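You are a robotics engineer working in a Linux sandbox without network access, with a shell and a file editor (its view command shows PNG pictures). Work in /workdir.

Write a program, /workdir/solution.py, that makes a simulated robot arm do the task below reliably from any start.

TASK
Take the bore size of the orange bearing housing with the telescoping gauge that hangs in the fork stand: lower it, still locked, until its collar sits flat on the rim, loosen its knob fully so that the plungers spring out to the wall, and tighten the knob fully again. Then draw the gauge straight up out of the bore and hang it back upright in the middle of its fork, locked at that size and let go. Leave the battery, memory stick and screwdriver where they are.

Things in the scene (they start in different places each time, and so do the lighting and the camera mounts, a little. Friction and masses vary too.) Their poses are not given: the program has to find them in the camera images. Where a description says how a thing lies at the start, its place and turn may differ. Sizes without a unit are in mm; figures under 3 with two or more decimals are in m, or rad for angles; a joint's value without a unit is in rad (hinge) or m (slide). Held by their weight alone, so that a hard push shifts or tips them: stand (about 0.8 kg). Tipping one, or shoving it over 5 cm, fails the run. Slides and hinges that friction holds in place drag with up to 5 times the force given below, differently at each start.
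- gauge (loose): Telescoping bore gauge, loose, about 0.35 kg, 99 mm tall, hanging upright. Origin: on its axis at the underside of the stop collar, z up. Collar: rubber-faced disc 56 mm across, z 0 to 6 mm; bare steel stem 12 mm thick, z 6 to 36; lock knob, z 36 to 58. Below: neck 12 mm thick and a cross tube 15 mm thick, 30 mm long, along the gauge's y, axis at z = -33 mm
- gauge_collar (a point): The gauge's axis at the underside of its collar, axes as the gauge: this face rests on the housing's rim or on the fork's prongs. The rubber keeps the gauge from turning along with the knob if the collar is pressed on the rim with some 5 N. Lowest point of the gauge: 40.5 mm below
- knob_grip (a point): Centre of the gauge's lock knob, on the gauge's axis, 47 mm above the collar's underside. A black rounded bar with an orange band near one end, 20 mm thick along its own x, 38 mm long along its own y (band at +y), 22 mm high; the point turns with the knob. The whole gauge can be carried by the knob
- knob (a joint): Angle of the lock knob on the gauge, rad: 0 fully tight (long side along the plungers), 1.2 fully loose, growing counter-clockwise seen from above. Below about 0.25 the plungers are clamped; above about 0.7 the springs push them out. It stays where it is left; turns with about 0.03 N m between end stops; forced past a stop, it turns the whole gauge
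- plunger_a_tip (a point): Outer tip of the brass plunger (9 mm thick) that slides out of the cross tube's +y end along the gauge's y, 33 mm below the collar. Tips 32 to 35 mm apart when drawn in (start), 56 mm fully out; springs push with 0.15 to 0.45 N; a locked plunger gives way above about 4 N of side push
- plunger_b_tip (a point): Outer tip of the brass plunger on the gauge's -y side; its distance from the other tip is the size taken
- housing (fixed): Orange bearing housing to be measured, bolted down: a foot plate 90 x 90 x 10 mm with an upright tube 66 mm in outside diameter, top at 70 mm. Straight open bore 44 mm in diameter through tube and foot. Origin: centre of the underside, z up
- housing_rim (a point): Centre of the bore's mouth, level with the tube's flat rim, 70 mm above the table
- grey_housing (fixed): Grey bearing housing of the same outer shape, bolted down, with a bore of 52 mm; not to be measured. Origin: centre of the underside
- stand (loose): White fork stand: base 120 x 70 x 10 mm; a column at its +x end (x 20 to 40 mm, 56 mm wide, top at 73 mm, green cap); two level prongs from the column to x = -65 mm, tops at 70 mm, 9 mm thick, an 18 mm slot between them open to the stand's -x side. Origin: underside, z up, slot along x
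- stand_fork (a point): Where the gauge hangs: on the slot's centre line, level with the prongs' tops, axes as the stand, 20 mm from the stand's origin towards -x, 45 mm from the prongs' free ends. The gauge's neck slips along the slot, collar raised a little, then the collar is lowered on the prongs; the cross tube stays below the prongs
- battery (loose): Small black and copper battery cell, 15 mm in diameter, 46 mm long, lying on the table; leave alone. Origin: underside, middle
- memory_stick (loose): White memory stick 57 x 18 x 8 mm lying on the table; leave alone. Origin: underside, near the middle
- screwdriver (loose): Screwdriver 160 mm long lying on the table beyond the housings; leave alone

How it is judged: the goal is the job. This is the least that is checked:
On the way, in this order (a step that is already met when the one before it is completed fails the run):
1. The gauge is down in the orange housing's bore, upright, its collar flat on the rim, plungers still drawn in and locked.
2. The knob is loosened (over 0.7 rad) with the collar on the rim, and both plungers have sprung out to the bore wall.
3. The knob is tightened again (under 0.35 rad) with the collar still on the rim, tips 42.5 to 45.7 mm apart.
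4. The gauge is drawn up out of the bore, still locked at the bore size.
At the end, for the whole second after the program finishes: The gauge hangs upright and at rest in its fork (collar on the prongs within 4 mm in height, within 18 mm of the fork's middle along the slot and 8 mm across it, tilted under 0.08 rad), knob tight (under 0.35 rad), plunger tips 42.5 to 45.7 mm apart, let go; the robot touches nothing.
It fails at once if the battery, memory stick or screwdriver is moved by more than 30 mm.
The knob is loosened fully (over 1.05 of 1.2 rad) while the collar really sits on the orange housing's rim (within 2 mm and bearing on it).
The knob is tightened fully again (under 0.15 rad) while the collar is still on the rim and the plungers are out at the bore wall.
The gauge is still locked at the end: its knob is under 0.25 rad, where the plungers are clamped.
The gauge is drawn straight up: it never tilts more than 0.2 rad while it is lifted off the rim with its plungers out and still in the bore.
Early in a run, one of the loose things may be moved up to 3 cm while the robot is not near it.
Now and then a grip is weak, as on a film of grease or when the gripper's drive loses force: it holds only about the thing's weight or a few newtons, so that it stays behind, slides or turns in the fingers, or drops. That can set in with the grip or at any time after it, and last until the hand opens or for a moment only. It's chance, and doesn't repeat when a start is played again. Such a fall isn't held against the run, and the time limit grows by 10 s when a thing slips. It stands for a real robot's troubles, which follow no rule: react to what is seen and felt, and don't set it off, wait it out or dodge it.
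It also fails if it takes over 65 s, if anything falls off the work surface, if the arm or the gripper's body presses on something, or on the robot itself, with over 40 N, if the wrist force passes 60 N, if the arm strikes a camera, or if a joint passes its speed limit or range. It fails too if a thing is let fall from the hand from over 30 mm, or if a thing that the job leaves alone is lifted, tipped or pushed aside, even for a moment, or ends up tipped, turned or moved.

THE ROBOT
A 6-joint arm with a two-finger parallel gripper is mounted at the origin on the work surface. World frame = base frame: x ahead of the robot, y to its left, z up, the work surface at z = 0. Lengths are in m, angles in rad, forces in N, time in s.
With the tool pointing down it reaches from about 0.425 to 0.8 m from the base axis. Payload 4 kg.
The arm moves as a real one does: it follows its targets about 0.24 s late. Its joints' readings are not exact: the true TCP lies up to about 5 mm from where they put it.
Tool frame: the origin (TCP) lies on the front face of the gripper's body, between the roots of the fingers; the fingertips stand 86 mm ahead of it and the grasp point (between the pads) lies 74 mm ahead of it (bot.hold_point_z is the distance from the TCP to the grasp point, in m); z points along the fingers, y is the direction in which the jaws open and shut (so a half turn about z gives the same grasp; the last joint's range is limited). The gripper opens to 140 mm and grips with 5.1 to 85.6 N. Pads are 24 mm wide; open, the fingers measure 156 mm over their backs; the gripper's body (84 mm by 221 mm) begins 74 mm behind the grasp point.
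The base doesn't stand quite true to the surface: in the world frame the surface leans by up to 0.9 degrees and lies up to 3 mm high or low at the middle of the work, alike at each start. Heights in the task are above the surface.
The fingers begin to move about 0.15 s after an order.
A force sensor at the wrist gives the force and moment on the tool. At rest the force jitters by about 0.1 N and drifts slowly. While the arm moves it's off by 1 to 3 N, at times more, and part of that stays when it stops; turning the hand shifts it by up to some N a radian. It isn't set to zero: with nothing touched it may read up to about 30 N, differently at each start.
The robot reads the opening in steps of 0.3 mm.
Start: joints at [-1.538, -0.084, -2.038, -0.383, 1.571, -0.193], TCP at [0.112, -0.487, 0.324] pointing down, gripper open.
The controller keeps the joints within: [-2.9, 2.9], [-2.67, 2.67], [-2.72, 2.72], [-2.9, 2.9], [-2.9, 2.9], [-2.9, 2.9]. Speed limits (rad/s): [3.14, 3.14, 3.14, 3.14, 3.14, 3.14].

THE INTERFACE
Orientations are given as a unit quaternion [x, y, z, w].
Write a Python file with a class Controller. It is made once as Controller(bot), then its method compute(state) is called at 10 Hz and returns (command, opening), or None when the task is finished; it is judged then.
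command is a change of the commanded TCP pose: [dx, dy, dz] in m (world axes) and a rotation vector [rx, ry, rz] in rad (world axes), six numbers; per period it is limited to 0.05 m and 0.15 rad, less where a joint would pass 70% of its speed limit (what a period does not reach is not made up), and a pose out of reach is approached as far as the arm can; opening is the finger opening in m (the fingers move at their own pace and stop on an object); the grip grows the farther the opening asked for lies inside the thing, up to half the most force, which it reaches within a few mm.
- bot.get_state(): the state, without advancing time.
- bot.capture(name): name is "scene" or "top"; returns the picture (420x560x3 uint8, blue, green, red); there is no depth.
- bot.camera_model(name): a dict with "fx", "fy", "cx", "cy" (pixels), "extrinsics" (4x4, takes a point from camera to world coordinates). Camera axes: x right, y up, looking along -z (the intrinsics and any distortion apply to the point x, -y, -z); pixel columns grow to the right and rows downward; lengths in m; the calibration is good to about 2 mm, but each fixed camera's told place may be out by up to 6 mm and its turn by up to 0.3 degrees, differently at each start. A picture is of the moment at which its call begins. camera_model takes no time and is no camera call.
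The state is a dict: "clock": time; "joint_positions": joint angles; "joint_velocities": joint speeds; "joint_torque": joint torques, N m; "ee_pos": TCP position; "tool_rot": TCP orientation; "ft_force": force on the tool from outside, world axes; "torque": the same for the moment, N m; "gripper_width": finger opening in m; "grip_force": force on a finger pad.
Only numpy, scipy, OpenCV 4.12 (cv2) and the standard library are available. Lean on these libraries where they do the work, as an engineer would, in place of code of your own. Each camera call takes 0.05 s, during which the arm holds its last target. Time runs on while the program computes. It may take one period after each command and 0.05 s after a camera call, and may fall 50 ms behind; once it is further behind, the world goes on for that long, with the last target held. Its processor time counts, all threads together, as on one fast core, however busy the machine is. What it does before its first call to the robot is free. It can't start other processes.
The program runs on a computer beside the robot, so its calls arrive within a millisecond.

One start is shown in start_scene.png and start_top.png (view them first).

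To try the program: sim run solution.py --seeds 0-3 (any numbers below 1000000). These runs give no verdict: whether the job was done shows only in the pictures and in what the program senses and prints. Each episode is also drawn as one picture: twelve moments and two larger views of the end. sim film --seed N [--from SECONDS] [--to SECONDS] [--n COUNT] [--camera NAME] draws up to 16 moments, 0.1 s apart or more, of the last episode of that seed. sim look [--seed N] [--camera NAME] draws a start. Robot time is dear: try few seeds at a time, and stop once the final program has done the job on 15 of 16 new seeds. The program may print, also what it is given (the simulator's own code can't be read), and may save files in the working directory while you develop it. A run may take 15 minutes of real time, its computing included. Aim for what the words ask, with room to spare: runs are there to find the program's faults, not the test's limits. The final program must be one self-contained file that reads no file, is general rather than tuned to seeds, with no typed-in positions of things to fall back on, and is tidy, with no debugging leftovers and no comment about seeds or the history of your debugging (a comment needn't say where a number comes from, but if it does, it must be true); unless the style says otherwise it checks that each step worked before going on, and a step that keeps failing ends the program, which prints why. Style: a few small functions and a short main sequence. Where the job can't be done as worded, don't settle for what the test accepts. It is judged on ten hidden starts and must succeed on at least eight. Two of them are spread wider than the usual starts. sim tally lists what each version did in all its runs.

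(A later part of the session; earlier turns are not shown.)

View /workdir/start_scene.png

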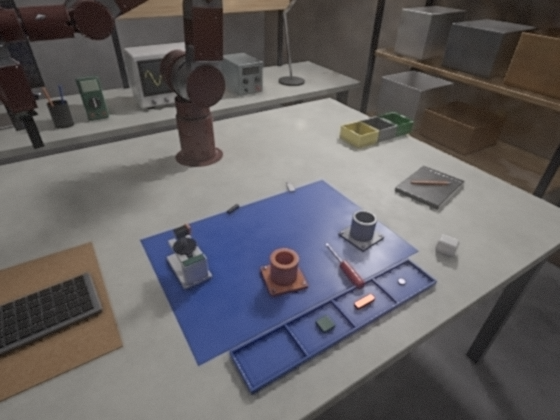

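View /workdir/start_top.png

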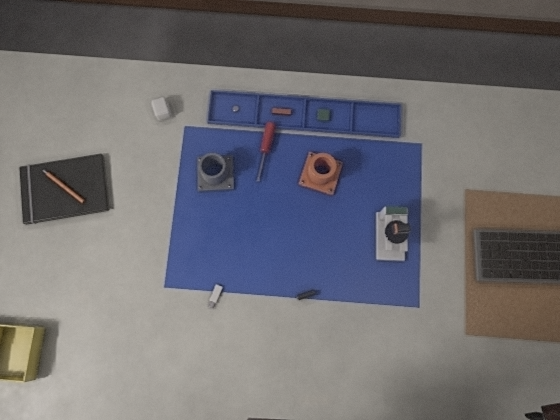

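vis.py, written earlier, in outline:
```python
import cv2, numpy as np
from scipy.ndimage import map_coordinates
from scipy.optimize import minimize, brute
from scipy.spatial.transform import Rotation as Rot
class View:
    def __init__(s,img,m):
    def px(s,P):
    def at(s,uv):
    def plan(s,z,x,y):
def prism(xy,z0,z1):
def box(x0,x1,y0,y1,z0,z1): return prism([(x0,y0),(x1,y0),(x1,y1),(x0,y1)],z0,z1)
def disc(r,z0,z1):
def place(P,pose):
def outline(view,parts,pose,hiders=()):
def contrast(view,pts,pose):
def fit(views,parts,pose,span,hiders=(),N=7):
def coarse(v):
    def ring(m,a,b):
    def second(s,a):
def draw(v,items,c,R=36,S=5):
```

```bash
cd /workdir; cat > show.py <<'E'
import sys,glob,pickle
from vis import *
np.set_printoptions(precision=2,suppress=True,linewidth=220)
f=sys.argv[1] if len(sys.argv)>1 else sorted(glob.glob('data/e*.pkl'))[-1]
log,pics,M=pickle.load(open(f,'rb'))
F0=log[0]['ft_force'];T0=log[0]['torque']
for l in log:
    R=Rot.from_quat(l['tool_rot']); e=(R*Rot.from_quat(l['R']).inv()).as_rotvec()
    fm=lambda a,w,p:' '.join('%*.*f'%(w,p,x) for x in a)
    print('%5.2f %-6s'%(l['clock'],l['tag']),fm(l['p']*1e3,6,1),'|',fm((l['ee_pos']-l['p'])*1e3,5,2),'|',fm(e*1e3,3,0),'|',fm(l['ft_force']-F0,5,1),'|',fm((l['torque']-T0)*1e3,4,0),'| %.0f %.1f %.0f'%(l['open']*1e3,l['gripper_width']*1e3,l['grip_force']))
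I=[]
for tag,st,t,s in pics[1:]:
    print(tag,st['joint_positions'])
    for im,n in ((s,'scene'),(t,'top')):
        v=View(im,M[n]); c=st['ee_pos']-[0,0,.09]
        I.append(draw(v,[(np.array([st['ee_pos']-[0,0,z] for z in (0,.074,.086,.121)]),(0,255,255))],c,R=45,S=4))
mont(I,4,'/tmp/z.png')
E
python3 show.py
```

View /tmp/z.png

View /workdir/pics/film_17_11.png

```text
 0.00         111.9 -483.7  318.6 |  0.00  0.00  0.00 |   0   0   0 |   0.0   0.0   0.0 |    0    0    0 | 140 140.4 0
 0.41         111.9 -483.7  318.6 | -0.01  0.00 -0.01 |   0   0  -0 |   0.0  -0.1  -0.1 |   -6   11    2 | 140 140.4 0
 0.51         111.9 -483.7  318.6 | -0.01 -0.00 -0.00 |   0   0  -0 |  -0.0  -0.2   0.0 |   -7    8   11 | 140 140.1 0
 0.61         111.9 -483.7  318.6 | -0.02  0.00 -0.01 |   0   0  -0 |  -0.0  -0.0   0.1 |  -10   21   11 | 140 140.1 0
 0.71         111.9 -483.7  318.6 | -0.02 -0.00 -0.01 |   0   0  -0 |  -0.0  -0.2  -0.0 |    0    8    5 | 140 140.1 0
 0.81         111.9 -483.7  318.6 | -0.02 -0.00 -0.01 |   0   0  -0 |   0.0  -0.1   0.0 |   -6   12   -0 | 140 140.1 0
 0.91 go      112.9 -482.5  318.3 | -1.07 -1.19  0.26 |   0  -0   3 |   0.0  -0.2  -0.0 |  -13   15   10 | 0 140.1 0
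 1.01 go      116.1 -479.0  317.5 | -4.16 -4.73  1.44 |  -1   0  12 |  -0.3  -0.1  -0.1 |   -2   26    4 | 0 135.1 0
 1.11 go      121.3 -473.1  316.2 | -8.06 -10.64  4.88 |  -6  -0  25 |  -1.0  -0.4  -0.0 |  -32   32    3 | 0 115.9 0
 1.21 go      128.4 -465.1  314.4 | -12.21 -16.47  7.80 | -10  -0  39 |  -0.0   0.0   0.4 |  -33   33    3 | 0 94.0 0
 1.31 go      137.4 -454.9  312.1 | -16.35 -21.48  9.12 | -11  -0  54 |  -0.5  -0.3   0.2 |  -16   31    4 | 0 71.7 0
 1.41 go      148.1 -442.8  309.4 | -20.34 -26.33 10.50 | -11   0  68 |  -0.0  -1.1  -0.3 |  -16   25   -4 | 0 49.5 0
 1.51 go      160.3 -429.0  306.3 | -24.14 -30.75 11.56 | -11   1  81 |   0.2  -0.4  -0.0 |  -12   36    5 | 0 26.9 0
 1.61 go      173.9 -413.7  302.9 | -27.56 -34.80 12.61 | -11   1  93 |  -1.3  -0.8   0.1 |  -13   21   -3 | 0 6.0 0
 1.71 go      188.6 -397.0  299.2 | -30.54 -38.36 13.55 | -11   2 103 |  -1.0  -0.3  -0.1 |  -14   19   -4 | 0 0.7 0
 1.81 go      204.2 -379.4  295.2 | -33.01 -41.37 14.35 | -11   2 112 |  -0.1  -0.3   0.4 |    2   16   -9 | 0 0.3 0
 1.91 go      220.5 -361.0  291.1 | -34.96 -43.79 15.00 | -11   3 119 |   0.0  -0.4  -0.5 |    1    9   -4 | 0 0.3 0
 2.01 go      237.2 -342.2  286.9 | -36.37 -45.57 15.49 | -11   3 125 |  -0.2  -1.0   0.0 |    7   15   -7 | 0 0.3 0
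 2.11 go      254.0 -323.3  282.7 | -37.20 -46.70 15.80 | -11   4 128 |  -0.0  -0.1   0.9 |    6    8  -17 | 0 0.3 0
 2.21 go      270.6 -304.5  278.5 | -37.47 -47.14 15.93 | -11   5 129 |   0.0  -0.6  -0.5 |   20    8  -12 | 0 0.3 0
 2.31 go      286.9 -286.1  274.4 | -37.16 -46.89 15.89 | -11   5 128 |  -0.1  -1.1   0.1 |   22  -10  -15 | 0 0.3 0
 2.41 go      302.5 -268.5  270.4 | -36.30 -45.95 15.68 | -10   6 126 |   0.5  -1.5   0.7 |   25   -7  -16 | 0 0.3 0
 2.51 go      317.2 -251.9  266.7 | -34.88 -44.31 15.31 | -10   6 121 |  -0.4  -0.2   0.7 |   29   -1  -20 | 0 0.3 0
 2.61 go      330.8 -236.5  263.3 | -32.90 -42.00 15.28 | -11   6 114 |  -0.4   0.3   0.6 |   25  -22  -12 | 0 0.3 0
 2.71 go      343.0 -222.7  260.2 | -30.44 -39.13 14.85 | -11   6 106 |  -0.3   0.0  -0.1 |   37  -16  -21 | 0 0.3 0
 2.81 go      353.7 -210.6  257.5 | -27.53 -35.58 14.01 | -10   7  96 |   1.8  -1.2   0.2 |   44  -22  -20 | 0 0.3 0
 2.91 go      362.7 -200.5  255.2 | -24.15 -31.53 13.12 | -10   7  84 |  -0.2   0.1   0.3 |   45  -31  -31 | 0 0.3 0
 3.01 go      369.9 -192.4  253.4 | -20.53 -26.85 11.81 |  -9   8  71 |   0.2   0.5   0.3 |   40  -38  -22 | 0 0.3 0
 3.11 go      375.0 -186.5  252.1 | -16.71 -21.68 10.12 |  -8   9  57 |  -0.1   0.1   0.5 |   57  -28  -23 | 0 0.3 0
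 3.21 go      378.2 -183.0  251.3 | -12.27 -16.55  9.10 |  -8  10  42 |  -0.1  -0.0  -0.1 |   50  -32  -16 | 0 0.3 0
 3.31 go      379.2 -181.8  251.0 | -7.69 -11.12  7.84 |  -8  10  26 |   0.1   0.3  -0.2 |   56  -37  -26 | 0 0.3 0
 3.41 go      379.2 -181.8  251.0 | -3.95 -6.88  6.88 |  -9  10  14 |   0.0   0.6  -0.1 |   52  -38  -18 | 0 0.3 0
 3.51 go      379.2 -181.8  251.0 | -1.81 -4.98  6.46 |  -9  10   6 |  -0.2  -0.1   0.6 |   44  -18  -27 | 0 0.3 0
 3.61 go      379.2 -181.8  251.0 | -0.84 -4.22  6.18 |  -9  10   3 |  -0.2  -0.3   0.2 |   31  -16  -32 | 0 0.3 0
 3.71 go      379.2 -181.8  251.0 | -0.41 -3.93  6.04 |  -9  11   1 |  -0.4   0.0   0.2 |   24  -20  -27 | 0 0.3 0
 3.81 go      379.2 -181.8  251.0 | -0.20 -3.81  5.97 |  -9  11   0 |  -0.2  -0.0   0.1 |   30   -6  -19 | 0 0.3 0
 3.91 go      379.2 -181.8  251.0 | -0.09 -3.73  5.93 |  -9  11  -0 |  -0.2   0.0   0.0 |   32  -16  -18 | 0 0.3 0
 4.01 go      379.2 -181.8  251.0 | -0.02 -3.68  5.91 |  -9  11  -0 |  -0.2  -0.0   0.1 |   29  -10  -26 | 0 0.3 0
 4.11 go      379.2 -181.8  251.0 |  0.02 -3.64  5.90 |  -9  11  -0 |  -0.3  -0.1   0.2 |   22  -10  -24 | 0 0.3 0
 4.31 go      379.2 -181.8  251.0 |  0.05 -3.60  5.89 |  -9  11  -0 |  -0.2  -0.1   0.2 |   19  -20  -21 | 60 0.3 0
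 4.41 go      379.2 -181.8  251.0 |  0.06 -3.59  5.89 |  -9  11  -0 |  -0.2  -0.1   0.2 |   23  -10  -19 | 60 5.3 0
 4.51 go      379.2 -181.8  251.0 |  0.07 -3.58  5.89 |  -9  11  -0 |  -0.4   0.1   0.2 |   27  -12  -18 | 60 24.6 0
 4.61 go      379.2 -181.8  251.0 |  0.07 -3.58  5.89 |  -9  11  -0 |  -0.2   0.0   0.2 |   15  -21  -30 | 60 46.5 0
 4.71 go      379.2 -181.8  251.0 |  0.07 -3.58  5.89 |  -9  11  -0 |  -0.3  -0.0   0.2 |   23  -14  -23 | 60 58.4 0
 4.81 go      379.2 -181.8  251.0 |  0.07 -3.58  5.89 |  -9  11  -0 |  -0.2  -0.0   0.2 |   21  -11  -21 | 60 59.8 0
 4.91 go      379.2 -181.8  251.0 |  0.07 -3.58  5.89 |  -9  11  -0 |  -0.3   0.0   0.2 |   23  -16  -17 | 60 60.1 0
 5.01 go      379.2 -181.8  251.0 |  0.07 -3.58  5.89 |  -9  11  -0 |  -0.3  -0.0   0.2 |   15  -16  -17 | 60 60.1 0
 5.11 go      379.2 -181.8  251.0 |  0.07 -3.58  5.89 |  -9  11  -0 |  -0.3  -0.1   0.2 |   22   -9  -21 | 60 60.1 0
 5.21 go      379.2 -181.8  251.0 |  0.07 -3.58  5.89 |  -9  11  -0 |  -0.3  -0.0   0.2 |   26  -13  -24 | 60 60.1 0
 5.31 go      379.2 -181.8  251.0 |  0.07 -3.58  5.89 |  -9  11  -0 |  -0.2  -0.1   0.2 |   24  -13  -25 | 60 60.1 0
 5.41 go      379.2 -181.8  251.0 |  0.07 -3.58  5.89 |  -9  11  -0 |  -0.3  -0.1   0.2 |   24  -18  -26 | 60 60.1 0
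 5.61 down    379.2 -181.8  249.5 |  0.07 -3.59  7.36 |  -9  11  -0 |  -0.4  -0.1   0.2 |   19   -5  -22 | 60 60.1 0
 5.71 down    379.2 -181.8  245.3 |  0.35 -3.80 11.67 | -10  10  -0 |  -0.5  -0.3   0.0 |   28    1  -19 | 60 60.1 0
 5.81 down    379.2 -181.8  238.6 |  0.66 -4.04 17.09 | -11   9  -0 |  -0.2  -0.5   0.6 |   24  -15  -20 | 60 60.1 0
 5.91 down    379.2 -181.8  230.3 |  0.45 -3.87 21.18 | -10   9  -0 |   0.0   0.4   0.4 |   25   -8  -17 | 60 60.1 0
 6.01 down    379.2 -181.8  221.0 |  0.39 -3.83 24.33 | -10  10  -0 |  -0.2   0.0   0.0 |   13  -10  -27 | 60 60.1 0
 6.11 down    379.2 -181.8  211.7 |  0.41 -3.84 25.98 |  -9  10  -0 |  -0.8   0.1   0.6 |   24  -10  -26 | 60 60.1 0
 6.21 down    379.2 -181.8  203.4 |  0.46 -3.88 25.83 |  -9  11  -0 |  -0.3   0.3   0.5 |   19  -11  -27 | 60 60.1 0
 6.31 down    379.2 -181.8  196.7 |  0.45 -3.88 23.68 |  -9  11  -0 |  -0.4  -0.0  -0.1 |   26  -10  -28 | 60 60.1 0
 6.41 down    379.2 -181.8  192.5 |  0.39 -3.85 19.77 |  -9  11  -0 |  -0.2   0.0  -0.1 |   26   -7  -19 | 60 60.1 0
 6.51 down    379.2 -181.8  191.0 |  0.30 -3.78 14.48 |  -8  12  -0 |  -0.5   0.3  -0.5 |   20  -22  -29 | 60 60.1 0
 6.61 down    379.2 -181.8  191.0 |  0.17 -3.68  9.85 |  -8  12  -0 |  -0.5   0.3  -0.1 |   25  -11  -24 | 60 60.1 0
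 6.71 down    379.2 -181.8  191.0 |  0.18 -3.69  7.67 |  -9  11  -0 |  -0.1   0.2  -0.6 |   27   -6  -26 | 60 60.1 0
 6.81 down    379.2 -181.8  191.0 |  0.26 -3.75  6.91 |  -9  10  -0 |  -0.3   0.3  -0.2 |   26  -13  -27 | 60 60.1 0
 6.91 down    379.2 -181.8  191.0 |  0.25 -3.74  6.56 | -10  10  -0 |  -0.1   0.1  -0.0 |   15  -12  -19 | 60 60.1 0
 7.01 down    379.2 -181.8  191.0 |  0.21 -3.70  6.33 | -10  10  -0 |  -0.4   0.2  -0.1 |   21   -5  -24 | 60 60.1 0
 7.11 down    379.2 -181.8  191.0 |  0.17 -3.66  6.17 |  -9  10  -0 |  -0.4   0.2  -0.0 |   20  -13  -27 | 60 60.1 0
 7.21 down    379.2 -181.8  191.0 |  0.13 -3.63  6.06 |  -9  10  -0 |  -0.4   0.1   0.1 |   22  -18  -27 | 60 60.1 0
 7.31 down    379.2 -181.8  191.0 |  0.11 -3.61  5.99 |  -9  11  -0 |  -0.4   0.2   0.0 |   21  -11  -23 | 60 60.1 0
 7.51 close   379.2 -181.8  191.0 |  0.09 -3.59  5.92 |  -9  11  -0 |  -0.4   0.2   0.1 |   29  -11  -22 | 60 60.1 0
 7.61 close   379.2 -181.8  191.0 |  0.08 -3.59  5.91 |  -9  11  -0 |  -0.4   0.1  -0.0 |   17  -13  -28 | 58 60.1 0
 7.71 close   379.2 -181.8  191.0 |  0.08 -3.59  5.90 |  -9  11  -0 |  -0.3   0.1   0.1 |   26  -10  -16 | 56 58.8 0
 7.81 close   379.2 -181.8  191.0 |  0.07 -3.58  5.89 |  -9  11  -0 |  -0.2   0.1   0.1 |   27  -15  -21 | 54 56.8 0
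 7.91 close   379.2 -181.8  191.0 |  0.07 -3.58  5.89 |  -9  11  -0 |  -0.4   0.1   0.1 |   16  -18  -18 | 52 54.8 0
 8.01 close   379.2 -181.8  191.0 |  0.07 -3.58  5.89 |  -9  11  -0 |  -0.3   0.1   0.1 |   24  -13  -23 | 50 52.8 0
 8.11 close   379.2 -181.8  191.0 |  0.07 -3.58  5.89 |  -9  11  -0 |  -0.3   0.2   0.1 |   20  -10  -20 | 48 50.8 0
 8.21 close   379.2 -181.8  191.0 |  0.07 -3.58  5.89 |  -9  11  -0 |  -0.3   0.1   0.0 |   26   -9  -32 | 46 48.8 0
 8.31 close   379.2 -181.8  191.0 |  0.07 -3.58  5.89 |  -9  11  -0 |  -0.3   0.2   0.0 |   28  -20  -14 | 44 46.8 0
 8.41 close   379.2 -181.8  191.0 |  0.07 -3.58  5.89 |  -9  11  -0 |  -0.3   0.1   0.0 |   21  -11  -26 | 42 44.8 0
 8.51 close   379.2 -181.8  191.0 |  0.07 -3.58  5.89 |  -9  11  -0 |  -0.4   0.1   0.0 |   19   -3  -23 | 40 42.8 0
 8.61 close   379.2 -181.8  191.0 |  0.07 -3.58  5.89 |  -9  11  -0 |  -0.4   0.1   0.0 |   25  -16  -20 | 38 40.8 0
 8.71 close   379.2 -181.8  191.0 |  0.07 -3.58  5.89 |  -9  11  -0 |  -0.3   0.1   0.0 |   26  -10  -25 | 36 38.8 0
 8.81 close   379.2 -181.8  191.0 |  0.07 -3.58  5.89 |  -9  11  -0 |  -0.3   0.2   0.1 |   26  -12  -33 | 34 36.9 0
 8.91 close   379.2 -181.8  191.0 |  0.07 -3.58  5.89 |  -9  11  -0 |  -0.4   0.1   0.0 |   24   -9  -22 | 32 34.9 0
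 9.01 close   379.2 -181.8  191.0 |  0.07 -3.58  5.89 |  -9  11  -0 |  -0.3   0.1   0.0 |   19  -15  -28 | 30 32.9 0
 9.11 close   379.2 -181.8  191.0 |  0.07 -3.58  5.89 |  -9  11  -0 |  -0.3   0.1   0.0 |   22  -12  -24 | 28 30.9 0
 9.21 close   379.2 -181.8  191.0 |  0.07 -3.58  5.89 |  -9  11  -0 |  -0.3  -0.0   0.1 |   28   -5  -26 | 26 28.9 0
 9.31 close   379.2 -181.8  191.0 |  0.07 -3.58  5.89 |  -9  11  -0 |  -0.3   0.2   0.1 |   22  -13  -17 | 24 26.9 0
 9.41 close   379.2 -181.8  191.0 |  0.07 -3.58  5.89 |  -9  11  -0 |  -0.4   0.1   0.1 |   21  -13  -19 | 22 24.9 0
 9.51 close   379.2 -181.8  191.0 |  0.07 -3.58  5.89 |  -9  11  -0 |  -0.3   0.1   0.1 |   22  -16  -29 | 20 22.9 0
 9.61 close   379.2 -181.8  191.0 |  0.06 -3.43  5.88 |  -9  11   0 |  -3.9   2.9   5.1 |  721  817   33 | 18 20.9 4
 9.71 close   379.2 -181.8  191.0 |  0.06 -3.40  5.77 |  -9  11   0 |  -0.6   1.0   0.8 |  126   61  -41 | 16 19.9 42
 9.81 close   379.2 -181.8  191.0 |  0.05 -3.41  5.78 |  -9  11   0 |  -0.2   0.7   0.3 |  132  -29  -36 | 14 19.9 42
 9.91 close   379.2 -181.8  191.0 |  0.06 -3.41  5.78 |  -9  11   0 |  -0.4   0.9   0.3 |  154    7  -39 | 0 19.9 42
10.01 close   379.2 -181.8  191.0 |  0.06 -3.42  5.78 |  -9  11   0 |  -0.5   1.0   0.4 |  162    3  -40 | 0 19.9 42
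10.11 close   379.2 -181.8  191.0 |  0.06 -3.41  5.78 |  -9  11   0 |  -0.5   0.9   0.4 |  157    5  -34 | 0 19.9 42
10.21 close   379.2 -181.8  191.0 |  0.06 -3.42  5.78 |  -9  11   0 |  -0.4   0.9   0.4 |  156   -3  -45 | 0 19.9 42
10.31 close   379.2 -181.8  191.0 |  0.06 -3.41  5.78 |  -9  11   0 |  -0.5   1.0   0.4 |  150    5  -41 | 0 19.9 42
10.41 close   379.2 -181.8  191.0 |  0.06 -3.42  5.78 |  -9  11   0 |  -0.5   0.9   0.4 |  151    2  -39 | 0 19.9 42
10.61 lift    379.2 -181.8  191.3 |  0.06 -3.42  5.44 |  -9  11   0 |  -0.5   1.0   0.5 |  153    6  -34 | 0 19.9 42
10.71 lift    379.2 -181.8  192.2 |  0.06 -3.41  4.53 |  -9  11   0 |  -0.5   0.9   0.4 |  146    8  -33 | 0 19.9 42
10.81 lift    379.2 -181.8  193.5 | -0.05 -3.39  3.29 |  -8  11  -0 |   0.7  -0.2  -1.0 |  -96 -291  -19 | 0 19.9 42
10.91 lift    379.2 -181.8  194.8 | -0.56 -3.07  2.14 |  -7  13  -0 |  -0.1   0.1  -2.6 |  -29  -85  -26 | 0 19.9 42
11.01 lift    379.2 -181.8  195.7 | -0.73 -2.94  2.08 |  -7  14   0 |  -0.5   0.2  -3.3 |   25   11  -23 | 0 19.9 42
11.11 lift    379.2 -181.8  196.0 | -0.25 -3.32  3.64 |  -8  12   0 |  -0.4  -0.1  -3.0 |   -2  -13  -20 | 0 19.9 42
11.21 lift    379.2 -181.8  196.0 | -0.09 -3.43  4.77 |  -9  11   0 |  -0.2  -0.1  -3.0 |   16   -9  -24 | 0 19.9 42
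11.31 lift    379.2 -181.8  196.0 | -0.05 -3.47  5.33 |  -9  11   0 |  -0.1  -0.1  -3.0 |   14   -7  -29 | 0 19.9 42
11.41 lift    379.2 -181.8  196.0 | -0.02 -3.50  5.58 |  -9  11   0 |  -0.2  -0.1  -3.0 |    5  -10  -21 | 0 19.9 42
11.51 lift    379.2 -181.8  196.0 | -0.00 -3.52  5.69 |  -9  11   0 |  -0.1  -0.1  -3.1 |   15   -9  -17 | 0 19.9 42
11.61 lift    379.2 -181.8  196.0 |  0.02 -3.53  5.76 |  -9  11   0 |  -0.1  -0.0  -3.1 |   10   -5  -27 | 0 19.9 42
11.71 lift    379.2 -181.8  196.0 |  0.04 -3.54  5.81 |  -9  11   0 |  -0.1  -0.1  -3.1 |   14  -11  -25 | 0 19.9 42
11.81 lift    379.2 -181.8  196.0 |  0.05 -3.56  5.84 |  -9  11   0 |  -0.1  -0.0  -3.0 |   14   -8  -18 | 0 19.9 42
11.91 lift    379.2 -181.8  196.0 |  0.06 -3.56  5.86 |  -9  11   0 |  -0.2  -0.1  -3.1 |   19   -7  -21 | 0 19.9 42
12.11 out     378.5 -181.5  196.0 |  0.81 -3.82  5.88 |  -9  11   0 |  -0.1  -0.0  -3.0 |   24    6  -25 | 0 19.9 42
12.21 out     376.3 -180.8  196.0 |  3.02 -4.60  6.13 | -10  10  -0 |  -0.1  -0.0  -3.3 |   19   -9  -17 | 0 19.9 42
12.31 out     372.7 -179.6  196.0 |  5.98 -5.68  6.56 | -10   9  -0 |   0.3  -0.4  -2.9 |  -13  -50  -22 | 0 19.9 42
12.41 out     368.0 -177.9  196.0 |  8.44 -6.42  6.16 | -10  10  -0 |   0.1   0.1  -2.9 |   10  -20  -20 | 0 19.9 42
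12.51 out     362.2 -175.9  196.0 | 10.89 -7.27  6.08 |  -9  10  -0 |  -0.3  -0.4  -3.1 |    3  -34  -21 | 0 19.9 42
12.61 out     355.7 -173.7  196.0 | 12.99 -8.04  6.11 |  -9  10  -0 |   0.1  -0.3  -3.0 |    6  -33  -19 | 0 19.9 42
12.71 out     348.8 -171.3  196.0 | 14.57 -8.60  6.13 |  -9  10  -0 |   0.0  -0.2  -3.6 |   13  -26  -17 | 0 19.9 42
12.81 out     341.6 -168.9  196.0 | 15.55 -8.96  6.17 |  -9  10  -0 |   0.1   0.0  -2.8 |    9  -19  -20 | 0 19.9 42
12.91 out     334.7 -166.5  196.0 | 15.88 -9.09  6.22 |  -9  10  -0 |  -0.8   0.0  -2.9 |   17  -14  -19 | 0 19.9 42
13.01 out     328.2 -164.2  196.0 | 15.52 -8.97  6.26 |  -9  10  -0 |  -0.4  -0.1  -2.7 |   15   -5  -30 | 0 19.9 42
13.11 out     322.4 -162.3  196.0 | 14.49 -8.60  6.32 |  -9  10  -0 |  -0.7  -0.2  -2.4 |   17    9  -27 | 0 19.9 42
13.21 out     317.7 -160.6  196.0 | 12.82 -8.01  6.37 | -10  10  -0 |  -0.5  -0.1  -2.7 |   19    5  -26 | 0 19.9 42
13.31 out     314.1 -159.4  196.0 | 10.62 -7.24  6.37 | -10  10  -0 |  -0.1   0.2  -2.8 |   23   16  -26 | 0 19.9 42
13.41 out     311.9 -158.6  196.0 |  7.99 -6.33  6.31 | -10  10  -0 |  -0.4   0.1  -3.2 |   20   21  -22 | 0 19.9 42
13.51 out     311.2 -158.4  196.0 |  4.99 -5.30  6.21 | -10  10  -0 |  -0.7  -0.2  -2.7 |   22   26  -32 | 0 19.9 42
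13.61 out     311.2 -158.4  196.0 |  2.52 -4.44  6.13 |  -9  10  -0 |  -0.8   0.1  -3.0 |   22   28  -23 | 0 19.9 42
13.71 out     311.2 -158.4  196.0 |  1.20 -3.99  6.05 |  -9  10  -0 |  -0.4  -0.1  -3.1 |   23    4  -21 | 0 19.9 42
13.81 out     311.2 -158.4  196.0 |  0.59 -3.78  5.95 |  -9  11  -0 |  -0.4   0.0  -3.1 |   25    1  -28 | 0 19.9 42
13.91 out     311.2 -158.4  196.0 |  0.31 -3.67  5.88 |  -9  11  -0 |  -0.1  -0.0  -3.2 |   19   -9  -25 | 0 19.9 42
14.01 out     311.2 -158.4  196.0 |  0.19 -3.62  5.86 |  -9  11  -0 |  -0.2   0.1  -3.1 |   15    2  -23 | 0 19.9 42
14.21 up      311.2 -158.4  197.3 |  0.10 -3.58  4.52 |  -9  11  -0 |  -0.3   0.0  -3.2 |   17  -13  -17 | 0 19.9 42
14.31 up      311.2 -158.4  201.3 | -0.15 -3.38  0.64 |  -8  11  -0 |  -0.1   0.1  -3.3 |   -5  -26  -31 | 0 19.9 42
14.41 up      311.2 -158.4  207.3 | -0.56 -3.01 -4.51 |  -7  13  -0 |  -0.6   0.2  -3.7 |   38   11  -23 | 0 19.9 42
14.51 up      311.2 -158.4  215.0 | -0.26 -3.29 -8.28 |  -8  12  -0 |  -0.0  -0.5  -3.3 |    6  -23  -23 | 0 19.9 42
14.61 up      311.2 -158.4  223.5 | -0.07 -3.46 -11.22 |  -8  11  -0 |   0.1   0.5  -3.2 |    4  -17  -26 | 0 19.9 42
14.71 up      311.2 -158.4  232.0 | -0.02 -3.50 -12.96 |  -8  11  -0 |  -0.6   0.8  -2.9 |   17   -0  -22 | 0 19.9 42
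14.81 up      311.2 -158.4  239.7 |  0.07 -3.58 -12.82 |  -9  11  -0 |  -0.4   0.7  -3.1 |    9    2  -26 | 0 19.9 42
14.91 up      311.2 -158.4  245.7 |  0.13 -3.63 -10.88 |  -9  10  -0 |  -0.3   0.5  -3.2 |   12   -9  -22 | 0 19.9 42
15.01 up      311.2 -158.4  249.7 |  0.14 -3.63 -7.31 | -10  10  -0 |  -0.4  -0.1  -2.7 |   18   -8  -21 | 0 19.9 42
15.11 up      311.2 -158.4  251.0 |  0.11 -3.60 -2.45 | -10  10  -0 |  -0.1  -0.0  -2.7 |   13    4  -21 | 0 19.9 42
15.21 over    313.0 -157.2  251.0 | -1.75 -4.78  1.84 | -10  10  -2 |  -0.7   0.2  -3.0 |   14   -4  -26 | 0 19.9 42
15.31 over    318.5 -153.7  251.0 | -6.92 -8.19  4.00 | -10  10  -9 |  -0.6  -0.2  -2.8 |  -27   49  -27 | 0 19.9 42
15.41 over    327.6 -147.9  251.0 | -13.72 -12.46  5.25 | -10  10 -17 |  -0.7  -0.2  -2.7 |  -38   27  -23 | 0 19.9 42
15.51 over    339.9 -140.0  251.0 | -21.17 -17.02  5.39 |  -9  11 -26 |  -1.3  -0.4  -3.6 |  -11   70  -32 | 0 19.9 42
15.61 over    355.3 -130.2  251.0 | -28.20 -21.78  5.75 |  -9  11 -35 |  -0.5   0.1  -2.4 |  -36   52  -18 | 0 19.9 42
15.71 over    373.3 -118.8  251.0 | -34.90 -26.22  5.87 |  -9  11 -43 |  -0.9  -0.3  -2.4 |  -30   50  -27 | 0 19.9 42
15.81 over    393.5 -105.9  251.0 | -40.90 -30.24  5.95 |  -9  11 -50 |  -0.8  -0.3  -2.5 |  -30   54  -29 | 0 19.9 42
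15.91 over    415.3  -92.0  251.0 | -45.89 -33.71  6.06 | -10  11 -56 |  -0.8  -0.7  -3.2 |  -18   40  -24 | 0 19.9 42
16.01 over    438.3  -77.3  251.0 | -49.76 -36.45  6.10 | -10  12 -61 |   0.2  -0.2  -3.1 |  -15   40  -22 | 0 19.9 42
16.11 over    461.9  -62.2  251.0 | -52.39 -38.37  6.07 | -10  12 -64 |  -0.1   0.3  -3.2 |  -13   17  -27 | 0 19.9 42
16.21 over    485.5  -47.2  251.0 | -53.70 -39.39  5.93 | -10  12 -65 |  -0.2  -0.4  -2.4 |  -10   -2  -21 | 0 19.9 42
16.31 over    508.5  -32.5  251.0 | -53.68 -39.48  5.67 | -10  12 -65 |   0.2  -0.7  -2.3 |   -1   -5  -15 | 0 19.9 42
16.41 over    530.4  -18.6  251.0 | -52.32 -38.61  5.29 | -10  13 -64 |  -0.4   1.1  -3.2 |    8  -21  -28 | 0 19.9 42
16.51 over    550.5   -5.7  251.0 | -49.56 -36.85  4.94 | -11  12 -60 |  -0.5  -0.3  -2.8 |   16  -22  -23 | 0 19.9 42
16.61 over    568.5    5.7  251.0 | -45.50 -34.23  4.72 | -11  11 -56 |   0.0   0.4  -2.6 |   20  -50  -20 | 0 19.9 42
16.71 over    583.9   15.5  251.0 | -40.65 -30.74  3.95 | -11  12 -50 |  -0.9   0.4  -2.4 |   40  -60  -25 | 0 19.9 42
16.81 over    596.3   23.4  251.0 | -34.71 -26.61  3.35 | -11  12 -42 |  -0.6  -0.0  -3.6 |   40  -58  -25 | 0 19.9 42
16.91 over    605.3   29.2  251.0 | -27.95 -21.89  2.75 | -11  13 -34 |   0.6   0.9  -2.6 |   42  -80  -18 | 0 19.9 42
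17.01 over    610.8   32.7  251.0 | -20.51 -16.78  2.21 | -11  13 -24 |   0.7  -0.1  -3.3 |   42  -76  -15 | 0 19.9 42
17.11 over    612.7   33.9  251.0 | -12.56 -11.37  1.76 | -11  13 -15 |   0.1   0.4  -3.2 |   56  -91  -18 | 0 19.9 42
17.21 over    612.7   33.9  251.0 | -6.32 -7.07  1.60 | -11  13  -7 |   0.1   0.1  -3.5 |   61  -62  -26 | 0 19.9 42
17.31 over    612.7   33.9  251.0 | -2.86 -5.02  3.10 | -12  11  -3 |  -0.1   0.3  -2.9 |   42  -49  -18 | 0 19.9 42
17.41 over    612.7   33.9  251.0 | -1.15 -4.29  4.69 | -12   8  -1 |  -0.1   0.0  -2.6 |   15  -31  -20 | 0 19.9 42
17.51 over    612.7   33.9  251.0 | -0.55 -4.00  5.28 | -12   8  -1 |  -0.1  -0.1  -3.2 |   13   -7  -19 | 0 19.9 42
17.61 over    612.7   33.9  251.0 | -0.27 -3.87  5.58 | -12   7  -1 |   0.1  -0.1  -3.1 |   16   12  -22 | 0 19.9 42
17.71 over    612.7   33.9  251.0 | -0.10 -3.79  5.76 | -12   7  -0 |   0.1  -0.1  -3.2 |   18    2  -17 | 0 19.9 42
17.81 over    612.7   33.9  251.0 | -0.02 -3.71  5.82 | -12   7  -0 |   0.1  -0.1  -3.2 |   11   -0  -12 | 0 19.9 42
17.91 over    612.7   33.9  251.0 |  0.01 -3.66  5.85 | -12   7  -0 |   0.0  -0.1  -3.2 |   11    8   -7 | 0 19.9 42
18.11 turn    612.7   33.9  251.0 |  0.05 -3.60  5.88 | -12   7 -10 |  -0.1  -0.2  -3.2 |   10    6  -15 | 0 19.9 42
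18.21 turn    612.7   33.9  251.0 |  0.05 -3.59  5.87 | -12   6 -37 |  -0.0  -0.2  -3.4 |   12    5  -25 | 0 19.9 42
18.31 turn    612.7   33.9  251.0 |  0.05 -3.57  5.87 | -13   6 -72 |  -0.2  -0.2  -3.4 |   13    7  -22 | 0 19.9 42
18.41 turn    612.7   33.9  251.0 |  0.05 -3.54  5.87 | -13   6 -107 |  -0.2  -0.3  -3.1 |    5    6  -16 | 0 19.9 42
18.51 turn    612.7   33.9  251.0 |  0.16 -3.52  5.99 | -13   5 -137 |  -0.6  -0.2  -3.3 |    7    3   -9 | 0 19.9 42
18.61 turn    612.7   33.9  251.0 |  0.37 -3.54  6.31 | -13   4 -159 |  -0.5  -0.1  -2.8 |    4   -8  -15 | 0 19.9 42
18.71 turn    612.7   33.9  251.0 |  0.31 -3.53  6.14 | -13   3 -171 |  -0.1  -0.1  -3.4 |    8   14  -14 | 0 19.9 42
18.81 turn    612.7   33.9  251.0 |  0.31 -3.52  6.12 | -13   2 -172 |  -0.2  -0.2  -3.1 |    7    9  -10 | 0 19.9 42
18.91 turn    612.7   33.9  251.0 |  0.31 -3.53  6.07 | -14   1 -160 |   0.2   0.0  -2.7 |    6    7   -4 | 0 19.9 42
19.01 turn    612.7   33.9  251.0 |  0.30 -3.52  6.00 | -14   0 -138 |  -0.5   0.1  -3.1 |   10   12    2 | 0 19.9 42
19.11 turn    612.7   33.9  251.0 |  0.30 -3.52  5.96 | -14  -0 -107 |  -0.8   0.0  -2.9 |    5   13    7 | 0 19.9 42
19.21 turn    612.7   33.9  251.0 |  0.29 -3.52  5.92 | -14  -0 -68 |   0.3   0.3  -2.8 |    8    7   -5 | 0 19.9 42
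19.31 turn    612.7   33.9  251.0 |  0.29 -3.52  5.89 | -14  -1 -34 |   0.3  -0.1  -2.7 |    1    8   13 | 0 19.9 42
19.41 turn    612.7   33.9  251.0 |  0.26 -3.52  5.82 | -14  -1 -16 |  -0.3   0.1  -3.0 |    3    3   18 | 0 19.9 42
19.51 turn    612.7   33.9  251.0 |  0.14 -3.51  5.63 | -14  -1  -7 |  -0.3  -0.1  -3.1 |   10   15    1 | 0 19.9 42
19.61 turn    612.7   33.9  251.0 |  0.10 -3.51  5.57 | -14  -1  -3 |  -0.0  -0.2  -2.8 |    5   14   15 | 0 19.9 42
19.71 turn    612.7   33.9  251.0 |  0.08 -3.53  5.53 | -14  -1  -1 |  -0.1  -0.2  -3.0 |   10   13   10 | 0 19.9 42
19.81 turn    612.7   33.9  251.0 |  0.04 -3.52  5.54 | -14  -1  -1 |   0.0  -0.1  -3.1 |   18   23    4 | 0 19.9 42
19.91 turn    612.7   33.9  251.0 |  0.08 -3.53  5.74 | -14  -1  -0 |   0.1  -0.3  -2.9 |    7    3    8 | 0 19.9 42
20.01 turn    612.7   33.9  251.0 |  0.08 -3.54  5.83 | -14  -1  -0 |   0.0  -0.2  -3.0 |    7   12    8 | 0 19.9 42
20.21 turn    612.7   33.9  251.0 |  0.08 -3.54  5.89 | -14  -2 -10 |   0.1  -0.3  -2.9 |   11    4    4 | 0 19.9 42
20.31 turn    612.7   33.9  251.0 |  0.04 -3.53  5.83 | -14  -2 -37 |  -0.0  -0.2  -3.2 |    7   21    6 | 0 19.9 42
20.41 turn    612.7   33.9  251.0 |  0.06 -3.54  5.88 | -14  -2 -71 |   0.2  -0.5  -3.0 |    2   10   10 | 0 19.9 42
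20.51 turn    612.7   33.9  251.0 |  0.07 -3.53  5.89 | -14  -3 -106 |  -0.1  -0.1  -3.0 |   10   18    4 | 0 19.9 42
20.61 turn    612.7   33.9  251.0 |  0.06 -3.54  5.89 | -14  -4 -137 |  -0.3  -0.7  -3.1 |    3   18    2 | 0 19.9 42
20.71 turn    612.7   33.9  251.0 |  0.05 -3.53  5.89 | -14  -4 -159 |  -0.4   0.0  -3.4 |   10   15   15 | 0 19.9 42
20.81 turn    612.7   33.9  251.0 |  0.04 -3.53  5.89 | -14  -5 -171 |  -0.2  -0.0  -3.0 |    1   16   13 | 0 19.9 42
20.91 turn    612.7   33.9  251.0 |  0.04 -3.45  5.89 | -13  -6 -171 |  -0.1  -0.3  -3.2 |    4   21   20 | 0 19.9 42
21.01 turn    612.7   33.9  251.0 |  0.03 -3.36  5.90 | -13  -7 -159 |   0.0  -0.2  -2.9 |    8   17   26 | 0 19.9 42
21.11 turn    612.7   33.9  251.0 |  0.03 -3.26  5.90 | -12  -8 -137 |  -0.1   0.2  -3.1 |   -3   18   33 | 0 19.9 42
21.21 turn    612.7   33.9  251.0 |  0.03 -3.17  5.90 | -12  -8 -105 |   0.5   0.2  -2.5 |    0   22   34 | 0 19.9 42
21.31 turn    612.7   33.9  251.0 |  0.02 -3.09  5.90 | -12  -9 -66 |   0.6  -0.3  -3.1 |    6   22   33 | 0 19.9 42
21.41 turn    612.7   33.9  251.0 |  0.02 -3.13  5.90 | -12  -9 -33 |   0.3  -0.2  -2.8 |   -5   20   36 | 0 19.9 42
21.51 turn    612.7   33.9  251.0 |  0.04 -3.16  5.90 | -11  -9 -15 |   0.0  -0.3  -3.2 |   11   25   32 | 0 19.9 42
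21.61 turn    612.7   33.9  251.0 |  0.05 -3.35  5.90 | -11  -9  -6 |  -0.0  -0.1  -3.0 |    4   33   38 | 0 19.9 42
21.71 turn    612.7   33.9  251.0 |  0.06 -3.46  5.89 | -11  -9  -3 |  -0.1   0.1  -3.1 |   -0   22   41 | 0 19.9 42
21.81 turn    612.7   33.9  251.0 |  0.07 -3.54  5.89 | -11  -9  -1 |  -0.2   0.0  -3.0 |   -5   25   41 | 0 19.9 42
21.91 turn    612.7   33.9  251.0 |  0.07 -3.58  5.89 | -11  -9  -1 |  -0.1   0.2  -3.0 |   -2   23   44 | 0 19.9 42
22.01 turn    612.7   33.9  251.0 |  0.07 -3.59  5.89 | -11  -9  -0 |  -0.1   0.1  -3.0 |   -6   23   38 | 0 19.9 42
22.11 turn    612.7   33.9  251.0 |  0.07 -3.59  5.89 | -11  -9  -0 |  -0.2   0.1  -3.0 |    0   26   36 | 0 19.9 42
22.31 turn    612.7   33.9  251.0 |  0.07 -3.59  5.89 | -11  -9  20 |  -0.1   0.1  -3.0 |    3   22   43 | 0 19.9 42
22.41 turn    612.7   33.9  251.0 |  0.07 -3.59  5.89 | -11  -9  74 |   0.1   0.0  -3.1 |    2   27   39 | 0 19.9 42
22.51 turn    612.7   33.9  251.0 |  0.07 -3.59  5.89 | -11  -8 143 |   0.3  -0.0  -3.0 |   -5   30   45 | 0 19.9 42
22.61 turn    612.7   33.9  251.0 |  0.05 -3.59  5.87 | -12  -8 213 |  -0.1  -0.3  -2.9 |   -4   18   37 | 0 19.9 42
22.71 turn    612.7   33.9  251.0 | -0.16 -3.66  5.58 | -12  -6 274 |  -0.2  -0.6  -3.6 |    2   29   31 | 0 19.9 42
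22.81 turn    612.7   33.9  251.0 | -0.14 -3.82  5.73 | -13  -4 318 |   0.3  -0.2  -2.2 |   -7   18   30 | 0 19.9 42
22.91 turn    612.7   33.9  251.0 | -0.10 -3.95  5.87 | -13  -3 343 |  -0.2  -0.4  -3.2 |    6   21    9 | 0 19.9 42
23.01 turn    612.7   33.9  251.0 | -0.10 -4.06  5.97 | -13  -1 347 |  -0.5   0.1  -2.2 |    4   17    9 | 0 19.9 42
23.11 turn    612.7   33.9  251.0 | -0.08 -4.12  6.10 | -13   1 327 |   0.4  -0.1  -3.5 |    7   24   -3 | 0 19.9 42
23.21 turn    612.7   33.9  251.0 | -0.07 -4.14  6.21 | -13   2 285 |  -0.6  -0.3  -3.2 |    5   13  -15 | 0 19.9 42
23.31 turn    612.7   33.9  251.0 | -0.07 -4.14  6.30 | -13   3 222 |   0.1   0.2  -3.0 |   12   12   -8 | 0 19.9 42
23.41 turn    612.7   33.9  251.0 | -0.07 -4.14  6.37 | -12   4 145 |  -0.2   0.2  -3.3 |    8   13  -14 | 0 19.9 42
23.51 turn    612.7   33.9  251.0 | -0.07 -4.15  6.41 | -12   5  78 |  -0.4   0.5  -3.4 |    8    6  -29 | 0 19.9 42
23.61 turn    612.7   33.9  251.0 | -0.08 -4.14  6.43 | -12   5  41 |  -0.3   0.3  -3.1 |   10    5  -19 | 0 19.9 42
23.71 turn    612.7   33.9  251.0 | -0.03 -4.14  6.42 | -12   5  24 |  -0.3   0.3  -3.0 |   14    6  -18 | 0 19.9 42
23.81 turn    612.7   33.9  251.0 |  0.02 -4.07  6.23 | -12   6  16 |  -0.3   0.2  -3.1 |    0    4  -18 | 0 19.9 42
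23.91 turn    612.7   33.9  251.0 |  0.02 -3.85  6.03 | -12   6  13 |  -0.3   0.1  -3.0 |    9    2  -17 | 0 19.9 42
24.01 turn    612.7   33.9  251.0 |  0.05 -3.72  5.97 | -12   6  11 |  -0.3   0.1  -3.2 |   10    4  -13 | 0 19.9 42
24.11 turn    612.7   33.9  251.0 |  0.06 -3.63  5.94 | -12   6  11 |  -0.3   0.0  -3.0 |    4   -2  -20 | 0 19.9 42
24.21 turn    612.7   33.9  251.0 |  0.07 -3.59  5.91 | -12   7  11 |  -0.2   0.1  -3.2 |    4    5  -25 | 0 19.9 42
24.41 in      612.7   33.9  250.0 |  0.07 -3.56  6.85 | -12   7  11 |  -0.3   0.0  -3.1 |    5   -2  -15 | 0 19.9 42
24.51 in      612.7   33.9  247.5 |  0.08 -3.55  9.14 | -12   7  11 |  -0.3   0.1  -2.7 |   10   -0  -15 | 0 19.9 42
24.61 in      612.7   33.9  244.5 |  0.37 -3.58 11.58 | -12   6  11 |  -0.2  -0.0  -2.7 |   13   -6  -14 | 0 19.9 42
24.71 in      612.7   33.9  242.0 |  0.42 -3.58 12.15 | -12   6  11 |  -0.7  -0.4  -2.9 |   14  -10  -19 | 0 19.9 42
24.81 in      612.7   33.9  241.0 |  0.07 -3.56  9.99 | -12   7  11 |  -0.5  -0.3  -3.0 |    5   11  -15 | 0 19.9 42
24.91 in      612.7   33.9  241.0 | -0.03 -3.54  7.73 | -12   8  11 |  -0.2  -0.3  -3.3 |   11    8   -9 | 0 19.9 42
25.01 in      612.7   33.9  241.0 |  0.03 -3.56  6.67 | -12   7  11 |  -0.3  -0.3  -3.3 |   20    6  -19 | 0 19.9 42
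25.11 in      612.7   33.9  241.0 |  0.11 -3.55  6.35 | -12   7  11 |  -0.0  -0.2  -3.3 |    8    1  -16 | 0 19.9 42
25.21 in      612.7   33.9  241.0 |  0.13 -3.56  6.20 | -12   6  11 |  -0.1  -0.2  -3.1 |    8    4   -6 | 0 19.9 42
25.31 in      612.7   33.9  241.0 |  0.11 -3.56  6.08 | -12   6  11 |  -0.2  -0.4  -3.1 |    9   10  -20 | 0 19.9 42
closed [-0.68 -0.23 -2.4  -0.6   1.56  1.56]
open [-0.68 -0.23 -2.4  -0.6   1.56  1.56]
around [-0.68 -0.03 -2.5  -0.9   1.56  1.56]
grip [-0.68 -0.03 -2.5  -0.9   1.56  1.56]
lift [-0.68 -0.05 -2.49 -0.87  1.56  1.56]
out [-0.75 -0.36 -2.71 -0.78  1.56  1.49]
over [-0.1   0.37 -1.75 -0.54  1.56  1.77]
turn [-0.1   0.37 -1.76 -0.56  1.56  1.17]
turn [-0.1   0.37 -1.77 -0.57  1.56  0.57]
turn [-0.1   0.37 -1.75 -0.54  1.56  1.76]
in [-0.1   0.38 -1.77 -0.57  1.56  1.76]
```

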